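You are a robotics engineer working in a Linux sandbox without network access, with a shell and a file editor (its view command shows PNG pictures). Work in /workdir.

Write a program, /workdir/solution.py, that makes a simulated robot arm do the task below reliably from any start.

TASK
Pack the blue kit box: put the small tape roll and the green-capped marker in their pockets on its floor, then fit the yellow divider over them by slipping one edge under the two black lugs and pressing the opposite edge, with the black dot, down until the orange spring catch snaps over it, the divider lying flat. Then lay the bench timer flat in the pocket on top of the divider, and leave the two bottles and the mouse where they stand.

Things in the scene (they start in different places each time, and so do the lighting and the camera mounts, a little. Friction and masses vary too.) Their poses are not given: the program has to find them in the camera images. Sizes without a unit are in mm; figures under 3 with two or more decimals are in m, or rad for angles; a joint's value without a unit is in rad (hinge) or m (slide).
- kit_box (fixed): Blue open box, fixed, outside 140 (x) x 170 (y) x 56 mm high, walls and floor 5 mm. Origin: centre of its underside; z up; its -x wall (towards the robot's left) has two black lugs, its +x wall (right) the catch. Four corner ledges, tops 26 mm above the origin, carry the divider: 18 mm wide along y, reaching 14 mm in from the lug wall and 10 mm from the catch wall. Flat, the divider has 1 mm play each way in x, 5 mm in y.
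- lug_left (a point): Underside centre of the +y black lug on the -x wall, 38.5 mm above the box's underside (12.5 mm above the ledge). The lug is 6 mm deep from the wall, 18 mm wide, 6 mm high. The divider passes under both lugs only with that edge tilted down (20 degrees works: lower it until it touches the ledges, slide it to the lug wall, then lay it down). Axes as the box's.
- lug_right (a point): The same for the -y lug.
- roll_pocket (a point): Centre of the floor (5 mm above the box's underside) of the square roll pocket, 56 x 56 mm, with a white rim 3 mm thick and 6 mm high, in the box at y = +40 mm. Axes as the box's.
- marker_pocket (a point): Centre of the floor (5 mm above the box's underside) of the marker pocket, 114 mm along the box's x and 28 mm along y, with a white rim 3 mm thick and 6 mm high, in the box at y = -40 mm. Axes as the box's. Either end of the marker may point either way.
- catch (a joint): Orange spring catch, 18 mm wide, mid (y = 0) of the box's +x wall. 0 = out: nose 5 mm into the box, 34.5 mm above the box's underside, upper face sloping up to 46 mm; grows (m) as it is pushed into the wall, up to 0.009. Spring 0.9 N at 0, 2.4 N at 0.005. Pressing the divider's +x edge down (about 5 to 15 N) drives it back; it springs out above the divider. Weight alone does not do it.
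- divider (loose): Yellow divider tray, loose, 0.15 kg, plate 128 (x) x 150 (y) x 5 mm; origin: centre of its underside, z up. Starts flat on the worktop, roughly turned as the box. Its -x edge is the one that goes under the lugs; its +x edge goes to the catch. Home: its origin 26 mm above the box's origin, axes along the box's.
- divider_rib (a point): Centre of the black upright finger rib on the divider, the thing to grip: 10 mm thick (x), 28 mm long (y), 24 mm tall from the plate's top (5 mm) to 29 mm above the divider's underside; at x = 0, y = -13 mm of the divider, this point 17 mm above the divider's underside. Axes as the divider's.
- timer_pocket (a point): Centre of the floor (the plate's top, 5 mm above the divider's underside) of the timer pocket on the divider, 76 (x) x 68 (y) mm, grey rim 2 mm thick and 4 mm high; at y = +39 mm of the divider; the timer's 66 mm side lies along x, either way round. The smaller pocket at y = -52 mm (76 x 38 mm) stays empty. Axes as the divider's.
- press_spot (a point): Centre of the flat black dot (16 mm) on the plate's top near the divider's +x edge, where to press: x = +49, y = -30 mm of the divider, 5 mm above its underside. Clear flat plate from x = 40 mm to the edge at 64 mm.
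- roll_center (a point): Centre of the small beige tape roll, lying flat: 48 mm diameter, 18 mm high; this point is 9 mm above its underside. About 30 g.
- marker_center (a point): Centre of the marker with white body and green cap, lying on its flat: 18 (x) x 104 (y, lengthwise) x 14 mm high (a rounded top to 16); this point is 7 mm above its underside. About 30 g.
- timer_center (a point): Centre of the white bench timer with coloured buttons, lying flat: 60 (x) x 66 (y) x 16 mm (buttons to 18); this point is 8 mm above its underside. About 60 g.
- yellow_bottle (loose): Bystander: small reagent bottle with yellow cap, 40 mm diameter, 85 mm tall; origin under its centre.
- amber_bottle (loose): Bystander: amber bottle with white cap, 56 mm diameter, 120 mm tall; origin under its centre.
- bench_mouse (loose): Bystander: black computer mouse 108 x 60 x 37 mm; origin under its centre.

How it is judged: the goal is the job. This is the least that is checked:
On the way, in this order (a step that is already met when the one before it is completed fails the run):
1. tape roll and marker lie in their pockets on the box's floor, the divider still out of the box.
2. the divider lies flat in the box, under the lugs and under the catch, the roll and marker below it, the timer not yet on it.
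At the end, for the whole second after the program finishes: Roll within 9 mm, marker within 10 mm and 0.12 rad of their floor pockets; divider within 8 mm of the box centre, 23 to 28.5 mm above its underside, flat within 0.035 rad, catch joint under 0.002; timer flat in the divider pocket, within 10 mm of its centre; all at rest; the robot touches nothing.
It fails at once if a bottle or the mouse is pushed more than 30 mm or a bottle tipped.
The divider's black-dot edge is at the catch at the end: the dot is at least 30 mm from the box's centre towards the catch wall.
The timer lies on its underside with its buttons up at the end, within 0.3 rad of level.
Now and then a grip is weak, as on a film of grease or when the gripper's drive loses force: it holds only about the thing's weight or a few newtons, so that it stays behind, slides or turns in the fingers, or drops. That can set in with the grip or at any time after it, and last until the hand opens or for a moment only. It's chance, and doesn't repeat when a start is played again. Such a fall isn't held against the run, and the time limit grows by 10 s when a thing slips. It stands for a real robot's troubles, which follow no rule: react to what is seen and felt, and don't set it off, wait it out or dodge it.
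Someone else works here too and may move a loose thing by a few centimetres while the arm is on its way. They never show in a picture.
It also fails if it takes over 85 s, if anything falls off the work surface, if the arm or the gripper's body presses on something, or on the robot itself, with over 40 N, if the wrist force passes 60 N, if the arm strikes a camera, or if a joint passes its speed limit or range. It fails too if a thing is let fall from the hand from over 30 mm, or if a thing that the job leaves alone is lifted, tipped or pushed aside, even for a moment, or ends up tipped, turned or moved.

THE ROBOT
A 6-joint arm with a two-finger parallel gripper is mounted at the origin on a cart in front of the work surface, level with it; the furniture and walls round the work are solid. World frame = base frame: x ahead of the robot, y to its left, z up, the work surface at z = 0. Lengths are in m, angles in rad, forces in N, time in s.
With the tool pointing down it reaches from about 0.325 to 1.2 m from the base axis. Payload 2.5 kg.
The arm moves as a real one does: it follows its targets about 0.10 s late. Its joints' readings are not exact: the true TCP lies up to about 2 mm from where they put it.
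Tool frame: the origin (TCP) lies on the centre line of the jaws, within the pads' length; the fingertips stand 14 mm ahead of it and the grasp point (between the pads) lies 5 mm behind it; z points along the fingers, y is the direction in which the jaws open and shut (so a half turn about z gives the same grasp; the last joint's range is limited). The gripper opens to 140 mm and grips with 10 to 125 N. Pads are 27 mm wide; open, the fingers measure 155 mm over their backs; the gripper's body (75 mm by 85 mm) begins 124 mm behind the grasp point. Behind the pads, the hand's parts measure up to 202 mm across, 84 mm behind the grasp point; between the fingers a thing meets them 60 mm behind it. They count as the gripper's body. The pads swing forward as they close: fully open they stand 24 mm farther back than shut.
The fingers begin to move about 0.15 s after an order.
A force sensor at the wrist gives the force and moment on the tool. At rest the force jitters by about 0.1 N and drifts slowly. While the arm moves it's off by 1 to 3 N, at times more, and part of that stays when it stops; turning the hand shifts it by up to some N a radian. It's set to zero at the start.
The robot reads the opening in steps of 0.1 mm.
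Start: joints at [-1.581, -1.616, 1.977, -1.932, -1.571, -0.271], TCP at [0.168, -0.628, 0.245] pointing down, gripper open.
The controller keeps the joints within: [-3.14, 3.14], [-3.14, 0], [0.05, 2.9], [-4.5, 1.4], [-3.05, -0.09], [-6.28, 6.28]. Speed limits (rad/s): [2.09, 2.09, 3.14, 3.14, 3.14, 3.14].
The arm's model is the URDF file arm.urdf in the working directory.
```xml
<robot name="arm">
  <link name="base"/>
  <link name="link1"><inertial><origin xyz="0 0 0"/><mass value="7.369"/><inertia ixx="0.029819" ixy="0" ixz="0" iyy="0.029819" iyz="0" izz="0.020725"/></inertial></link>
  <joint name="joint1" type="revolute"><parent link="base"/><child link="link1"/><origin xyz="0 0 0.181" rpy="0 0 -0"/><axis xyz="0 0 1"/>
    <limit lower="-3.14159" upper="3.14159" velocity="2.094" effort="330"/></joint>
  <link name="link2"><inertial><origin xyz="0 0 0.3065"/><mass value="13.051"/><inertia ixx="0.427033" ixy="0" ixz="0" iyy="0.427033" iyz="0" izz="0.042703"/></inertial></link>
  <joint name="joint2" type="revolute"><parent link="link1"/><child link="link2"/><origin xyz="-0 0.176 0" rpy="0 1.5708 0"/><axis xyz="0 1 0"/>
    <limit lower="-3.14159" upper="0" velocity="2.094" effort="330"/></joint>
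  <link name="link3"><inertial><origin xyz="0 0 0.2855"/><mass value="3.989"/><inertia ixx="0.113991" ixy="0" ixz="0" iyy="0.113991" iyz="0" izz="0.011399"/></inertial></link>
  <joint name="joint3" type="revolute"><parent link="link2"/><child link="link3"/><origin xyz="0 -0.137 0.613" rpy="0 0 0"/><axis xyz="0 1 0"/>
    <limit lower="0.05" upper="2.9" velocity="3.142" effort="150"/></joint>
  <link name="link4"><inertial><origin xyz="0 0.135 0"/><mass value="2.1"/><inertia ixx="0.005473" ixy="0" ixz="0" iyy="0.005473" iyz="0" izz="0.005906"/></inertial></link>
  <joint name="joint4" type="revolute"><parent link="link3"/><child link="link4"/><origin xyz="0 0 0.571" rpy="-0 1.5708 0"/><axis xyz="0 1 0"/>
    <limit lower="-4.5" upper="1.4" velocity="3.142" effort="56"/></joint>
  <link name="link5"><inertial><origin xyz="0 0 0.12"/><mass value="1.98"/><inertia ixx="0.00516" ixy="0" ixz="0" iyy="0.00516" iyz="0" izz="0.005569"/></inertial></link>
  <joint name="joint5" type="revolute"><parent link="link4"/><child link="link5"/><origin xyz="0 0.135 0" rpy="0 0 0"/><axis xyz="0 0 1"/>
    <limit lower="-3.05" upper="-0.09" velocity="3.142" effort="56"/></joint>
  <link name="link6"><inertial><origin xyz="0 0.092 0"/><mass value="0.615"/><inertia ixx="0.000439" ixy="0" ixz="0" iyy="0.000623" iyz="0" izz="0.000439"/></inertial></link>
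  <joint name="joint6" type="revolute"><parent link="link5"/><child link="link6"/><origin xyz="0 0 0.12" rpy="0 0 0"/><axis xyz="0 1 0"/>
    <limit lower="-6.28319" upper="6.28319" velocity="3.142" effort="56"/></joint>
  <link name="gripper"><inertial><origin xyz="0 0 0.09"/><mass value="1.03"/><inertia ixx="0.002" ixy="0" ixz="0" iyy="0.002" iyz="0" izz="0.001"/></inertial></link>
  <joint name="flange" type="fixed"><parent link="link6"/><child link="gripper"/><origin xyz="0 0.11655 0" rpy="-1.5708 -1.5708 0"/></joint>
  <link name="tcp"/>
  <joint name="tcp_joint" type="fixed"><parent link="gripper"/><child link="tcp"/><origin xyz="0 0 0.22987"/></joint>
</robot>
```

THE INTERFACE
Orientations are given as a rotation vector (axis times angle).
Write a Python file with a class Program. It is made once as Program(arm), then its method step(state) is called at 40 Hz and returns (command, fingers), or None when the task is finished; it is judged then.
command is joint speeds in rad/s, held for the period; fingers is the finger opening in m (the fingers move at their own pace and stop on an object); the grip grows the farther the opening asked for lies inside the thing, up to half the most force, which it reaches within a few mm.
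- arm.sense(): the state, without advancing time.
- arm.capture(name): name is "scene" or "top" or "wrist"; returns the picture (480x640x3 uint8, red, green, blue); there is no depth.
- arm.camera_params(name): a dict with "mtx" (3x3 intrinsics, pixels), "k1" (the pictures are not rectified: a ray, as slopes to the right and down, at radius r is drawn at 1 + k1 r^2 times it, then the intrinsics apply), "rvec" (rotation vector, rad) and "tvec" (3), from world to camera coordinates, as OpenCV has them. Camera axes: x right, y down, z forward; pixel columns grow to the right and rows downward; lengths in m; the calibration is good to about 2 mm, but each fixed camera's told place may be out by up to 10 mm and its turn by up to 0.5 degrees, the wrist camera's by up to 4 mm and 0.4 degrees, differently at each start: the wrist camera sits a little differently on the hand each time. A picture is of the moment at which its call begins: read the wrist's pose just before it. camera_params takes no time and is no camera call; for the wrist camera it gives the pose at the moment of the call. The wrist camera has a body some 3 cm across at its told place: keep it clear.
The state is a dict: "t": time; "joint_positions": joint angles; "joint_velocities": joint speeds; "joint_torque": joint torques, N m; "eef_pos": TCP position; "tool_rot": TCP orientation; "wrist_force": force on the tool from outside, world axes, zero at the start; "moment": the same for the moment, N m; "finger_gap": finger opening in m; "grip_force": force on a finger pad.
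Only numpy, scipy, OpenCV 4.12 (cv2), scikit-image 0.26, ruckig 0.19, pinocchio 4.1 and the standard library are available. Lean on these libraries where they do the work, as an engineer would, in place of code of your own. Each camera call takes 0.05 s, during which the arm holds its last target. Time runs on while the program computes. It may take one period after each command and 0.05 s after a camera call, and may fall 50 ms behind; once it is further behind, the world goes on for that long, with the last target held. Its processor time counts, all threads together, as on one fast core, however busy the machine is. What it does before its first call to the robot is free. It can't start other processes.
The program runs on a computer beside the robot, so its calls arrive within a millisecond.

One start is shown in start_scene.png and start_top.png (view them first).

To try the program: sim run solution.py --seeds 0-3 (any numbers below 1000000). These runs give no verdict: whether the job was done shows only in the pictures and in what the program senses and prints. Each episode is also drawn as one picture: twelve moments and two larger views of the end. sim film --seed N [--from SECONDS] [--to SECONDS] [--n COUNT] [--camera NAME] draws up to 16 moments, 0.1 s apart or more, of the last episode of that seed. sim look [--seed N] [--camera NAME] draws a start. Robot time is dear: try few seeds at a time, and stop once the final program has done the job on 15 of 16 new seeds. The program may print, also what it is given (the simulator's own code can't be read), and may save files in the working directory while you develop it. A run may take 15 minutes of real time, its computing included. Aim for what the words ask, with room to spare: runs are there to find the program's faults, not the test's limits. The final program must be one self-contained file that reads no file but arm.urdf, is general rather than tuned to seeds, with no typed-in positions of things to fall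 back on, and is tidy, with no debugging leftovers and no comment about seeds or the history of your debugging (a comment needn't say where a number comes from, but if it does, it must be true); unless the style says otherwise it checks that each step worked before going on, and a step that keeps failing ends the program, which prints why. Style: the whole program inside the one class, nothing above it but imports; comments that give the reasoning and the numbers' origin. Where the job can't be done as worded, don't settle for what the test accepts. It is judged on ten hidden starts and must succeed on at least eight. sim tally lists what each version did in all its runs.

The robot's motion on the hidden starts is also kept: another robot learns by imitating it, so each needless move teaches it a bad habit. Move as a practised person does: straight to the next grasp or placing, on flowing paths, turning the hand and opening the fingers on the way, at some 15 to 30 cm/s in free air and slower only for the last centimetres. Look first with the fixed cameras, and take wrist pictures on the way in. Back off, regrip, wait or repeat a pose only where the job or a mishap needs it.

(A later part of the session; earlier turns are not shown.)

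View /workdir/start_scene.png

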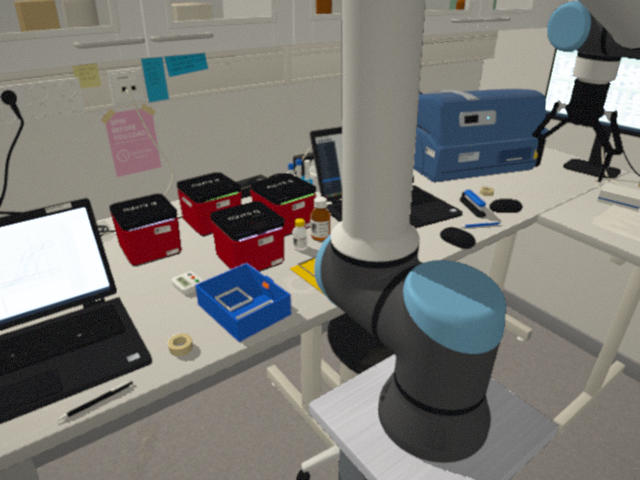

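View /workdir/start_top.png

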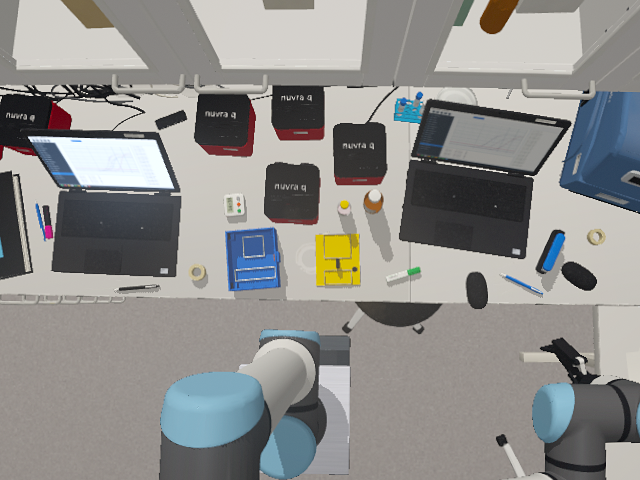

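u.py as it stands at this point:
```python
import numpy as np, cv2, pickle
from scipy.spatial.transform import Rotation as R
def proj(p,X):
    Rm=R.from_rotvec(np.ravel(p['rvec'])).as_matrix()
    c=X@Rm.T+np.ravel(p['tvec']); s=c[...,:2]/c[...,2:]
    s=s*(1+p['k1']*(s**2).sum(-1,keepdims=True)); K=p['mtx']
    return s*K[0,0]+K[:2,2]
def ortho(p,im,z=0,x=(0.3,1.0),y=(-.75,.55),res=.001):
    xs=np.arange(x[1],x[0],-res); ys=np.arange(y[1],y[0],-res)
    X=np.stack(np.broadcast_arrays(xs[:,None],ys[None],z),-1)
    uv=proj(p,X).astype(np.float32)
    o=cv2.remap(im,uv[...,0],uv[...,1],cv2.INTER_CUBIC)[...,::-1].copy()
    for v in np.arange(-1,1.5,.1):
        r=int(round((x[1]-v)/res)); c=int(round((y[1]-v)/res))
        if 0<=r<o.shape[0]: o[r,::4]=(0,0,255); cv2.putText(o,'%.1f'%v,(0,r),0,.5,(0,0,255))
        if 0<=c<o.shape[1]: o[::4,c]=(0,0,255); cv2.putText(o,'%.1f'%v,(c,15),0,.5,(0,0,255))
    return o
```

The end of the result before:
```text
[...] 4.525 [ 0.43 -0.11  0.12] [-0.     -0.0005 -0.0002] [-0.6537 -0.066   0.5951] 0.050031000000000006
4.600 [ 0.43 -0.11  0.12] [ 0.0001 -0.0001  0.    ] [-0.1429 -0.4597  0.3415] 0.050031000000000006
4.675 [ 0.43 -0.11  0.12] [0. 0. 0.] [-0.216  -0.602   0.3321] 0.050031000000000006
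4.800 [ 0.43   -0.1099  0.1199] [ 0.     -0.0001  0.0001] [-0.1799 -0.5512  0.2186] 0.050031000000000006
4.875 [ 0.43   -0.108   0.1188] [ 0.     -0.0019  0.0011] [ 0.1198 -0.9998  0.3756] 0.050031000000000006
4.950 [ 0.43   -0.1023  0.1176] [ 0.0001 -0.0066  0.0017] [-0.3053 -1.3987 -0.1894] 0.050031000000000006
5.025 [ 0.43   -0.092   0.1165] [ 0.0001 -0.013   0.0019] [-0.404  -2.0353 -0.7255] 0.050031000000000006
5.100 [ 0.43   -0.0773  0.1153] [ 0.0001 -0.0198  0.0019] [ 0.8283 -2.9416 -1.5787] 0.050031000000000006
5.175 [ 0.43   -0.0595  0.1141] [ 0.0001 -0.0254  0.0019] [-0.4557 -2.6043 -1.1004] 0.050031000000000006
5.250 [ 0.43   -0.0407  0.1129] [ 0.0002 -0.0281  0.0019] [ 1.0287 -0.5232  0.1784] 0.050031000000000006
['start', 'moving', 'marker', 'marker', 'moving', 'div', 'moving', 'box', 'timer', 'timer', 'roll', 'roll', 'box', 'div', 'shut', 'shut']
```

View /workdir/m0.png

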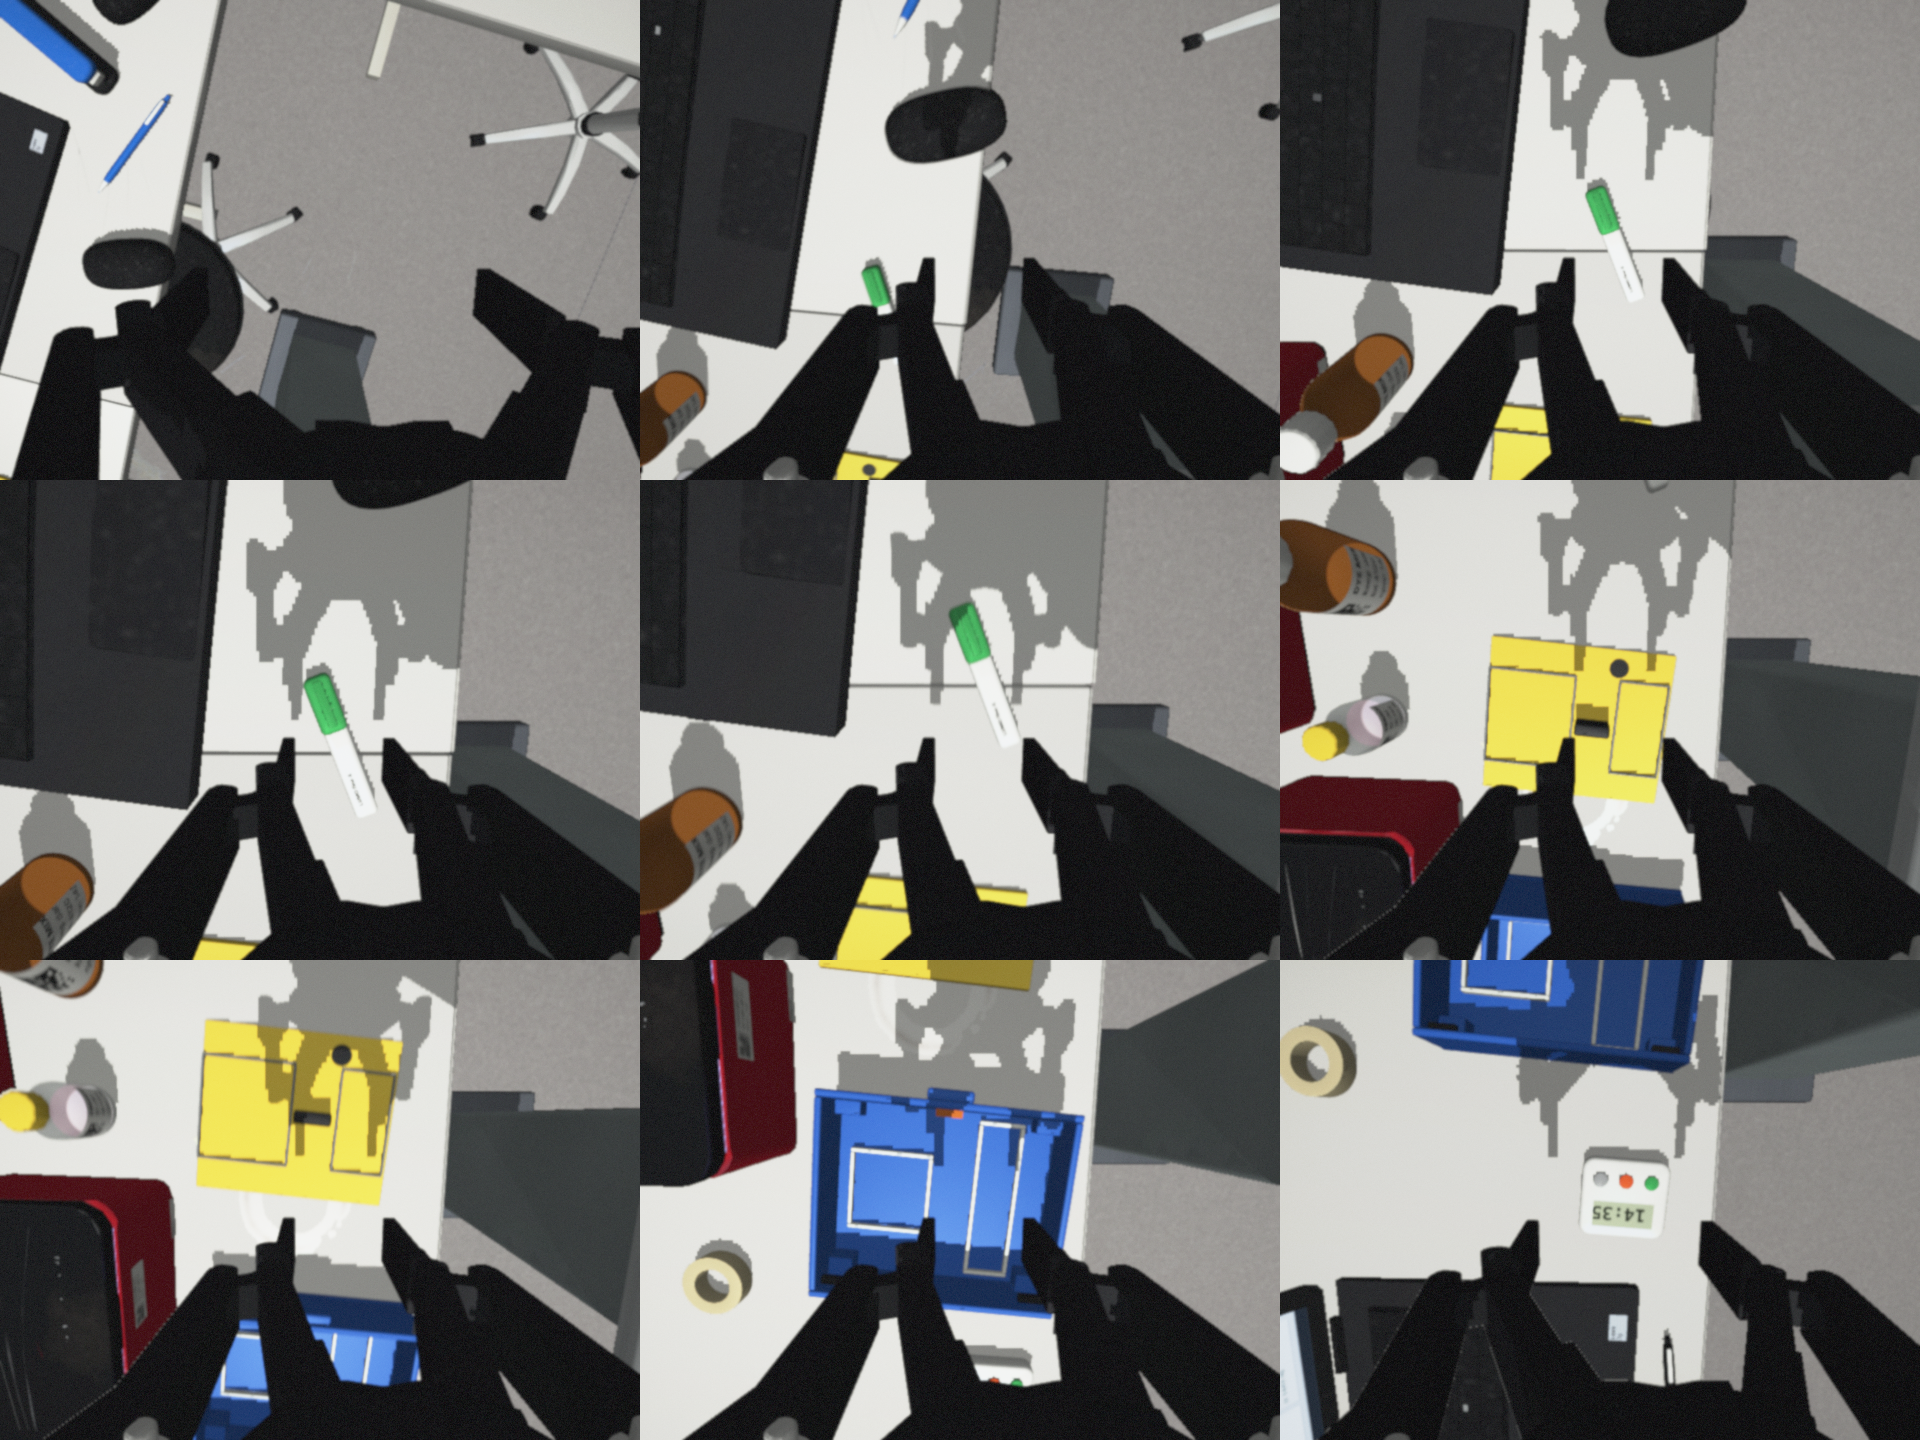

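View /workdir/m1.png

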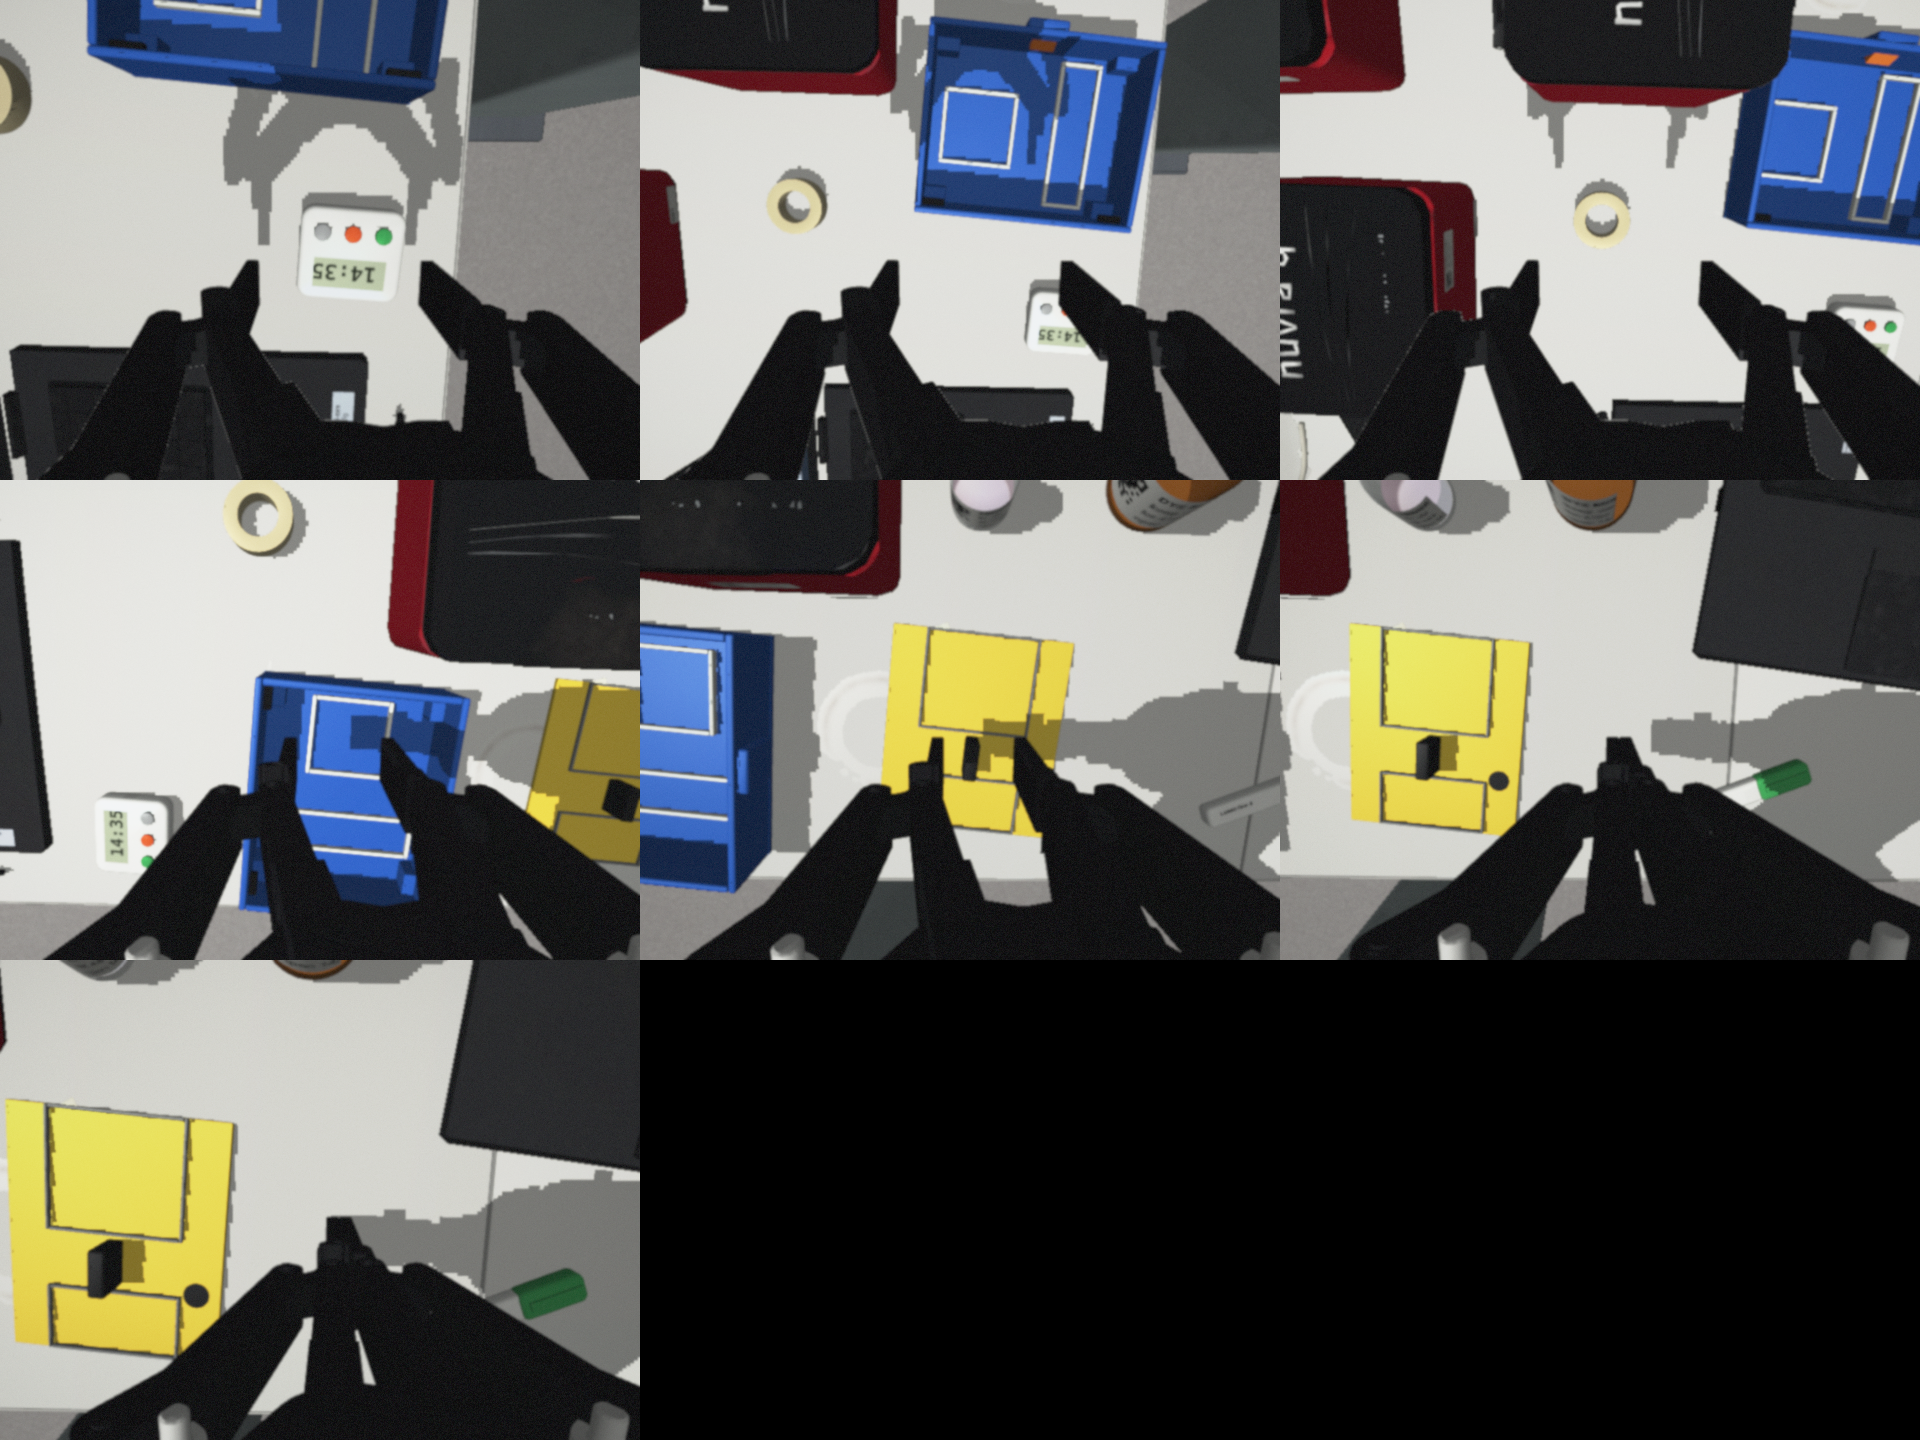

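```bash
cd /workdir; cat > meas.py <<'E'
from u import *
import glob
log,pics=pickle.load(open('d/fly.pkl','rb'))
def o(i,c,z,h=.07,res=.00025):
    _,p,st,im=pics[i]
    xs=np.arange(c[0]+h,c[0]-h,-res)[:560]; ys=np.arange(c[1]+h,c[1]-h,-res)[:560]
    uv=proj(p,np.stack(np.broadcast_arrays(xs[:,None],ys[None],z),-1)).astype(np.float32)
    r=cv2.remap(im,uv[...,0],uv[...,1],cv2.INTER_CUBIC)[...,::-1].copy()
    r[::40,::3]=(0,0,255); r[::3,::40]=(0,0,255); return r
a=np.hstack([o(3,(.42,-.34),.014),o(9,(.42,.29),.016),o(11,(.645,.19),.018)])
def tip(g):
    s=g/.2-.049; return .014-.1*(np.sqrt(1-.049**2)-np.sqrt(1-s*s))
def fing(p,st,im):
    T=R.from_rotvec(st['tool_rot']).as_matrix(); g=st['finger_gap']; z=tip(g)
    im=cv2.resize(((im[...,::-1]/255.)**.5*255).astype(np.uint8),None,fx=4,fy=4,interpolation=cv2.INTER_CUBIC)
    for s in (-1,1):
        P=np.array([[.0135,s*(g/2+.0075),z-.04],[.0135,s*(g/2+.0075),z],[.0135,s*g/2,z],[-.0135,s*g/2,z],[-.0135,s*g/2,z-.04]])
        uv=(proj(p,P@T.T+st['eef_pos'])+.5)*4-.5
        cv2.polylines(im,[np.round(uv).astype(np.int32)],False,(0,0,255))
    return im[960:1360,600:2280]
ss=[pickle.load(open(f,'rb')) for f in glob.glob('d/start*')]
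mean=np.median([d['wrist'][1] for d in ss],0).astype(np.uint8)
b=[fing(ss[0]['wrist'][0],ss[0]['st'],mean)]+[fing(*pics[i][1:]) for i in (0,9,3)]
cv2.imwrite('m.png',a);cv2.imwrite('m2.png',np.vstack(b))
c=[d['top'][1][170:320,160:460,::-1] for d in ss]
cv2.imwrite('m3.png',cv2.resize(np.vstack([np.hstack(c[i:i+3]) for i in (0,3,6,9)]),None,fx=2,fy=2,interpolation=cv2.INTER_CUBIC))
E
python3 meas.py
```

View /workdir/m.png

View /workdir/m2.png

View /workdir/m3.png

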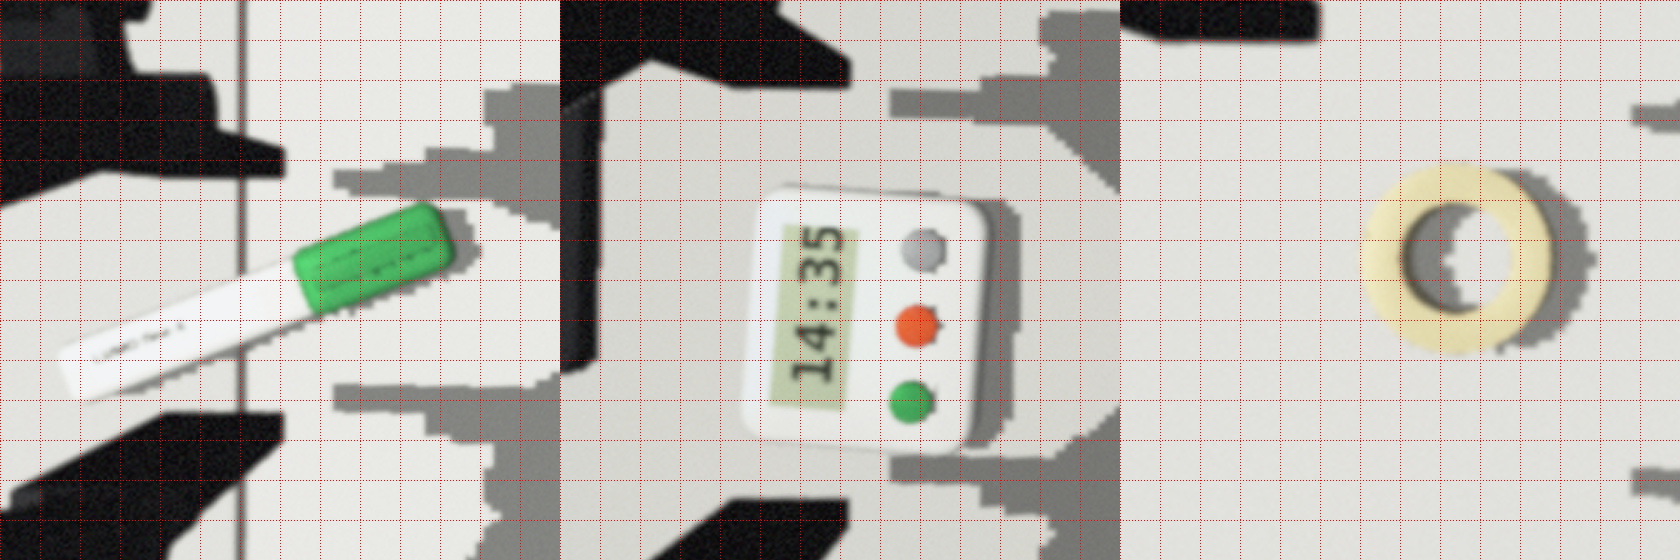

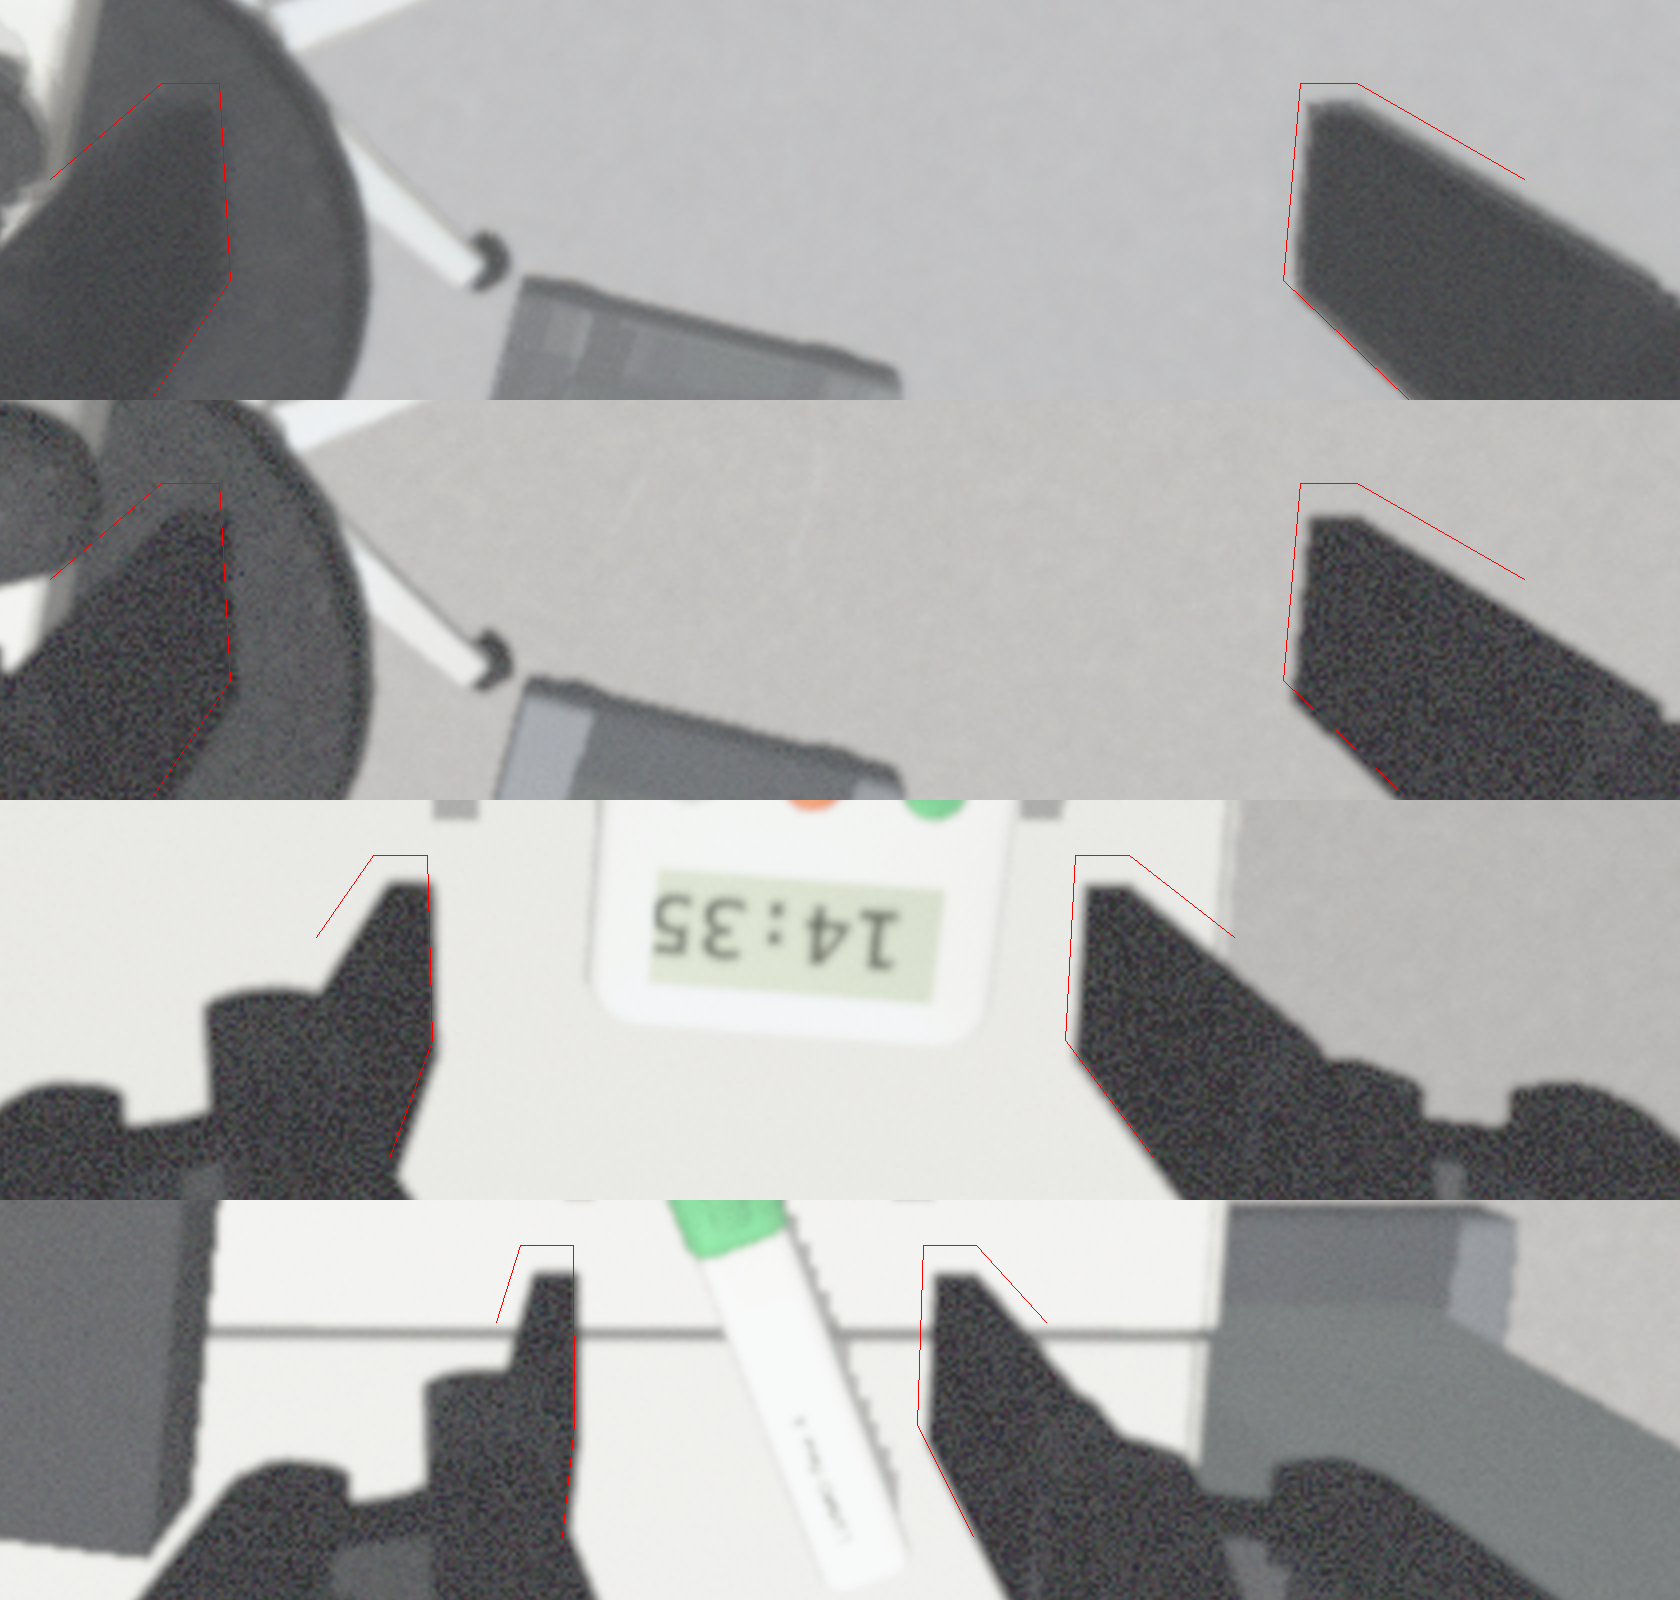

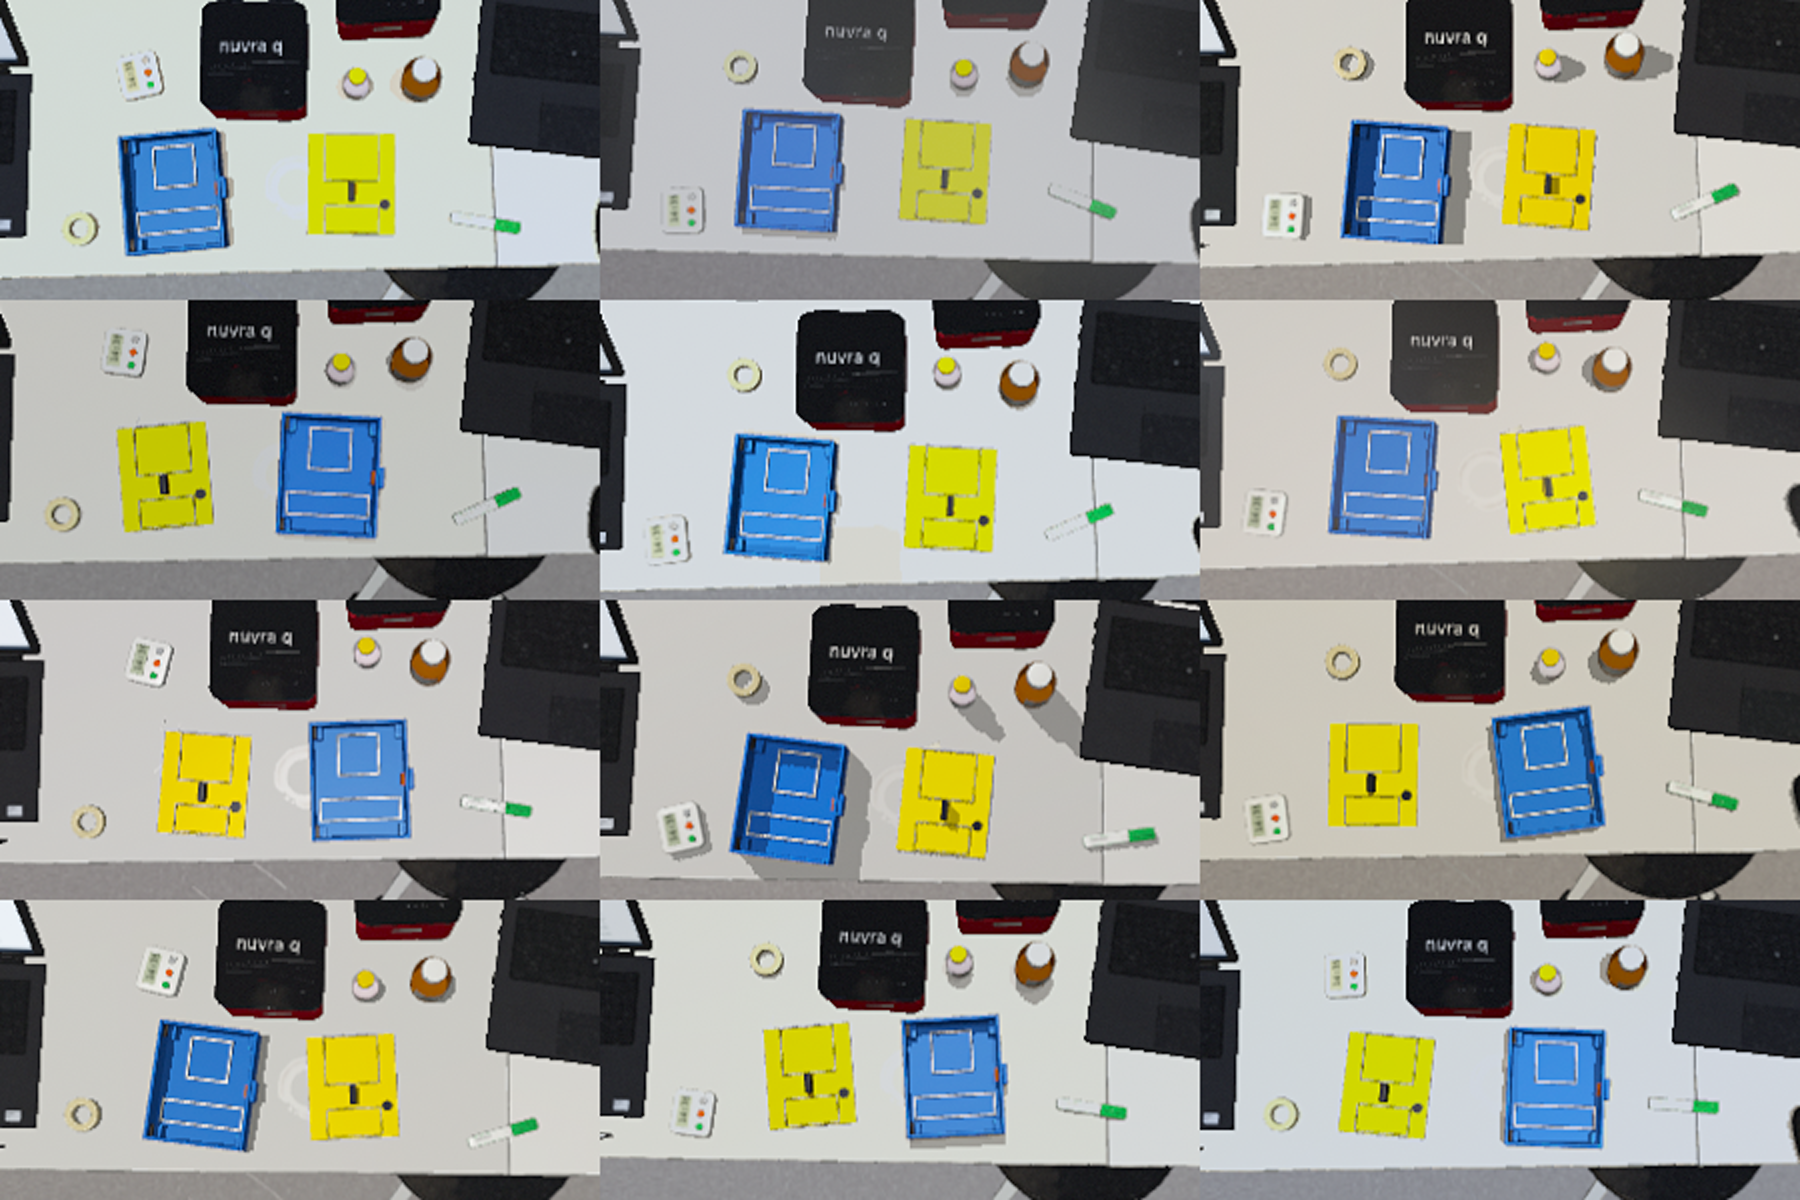

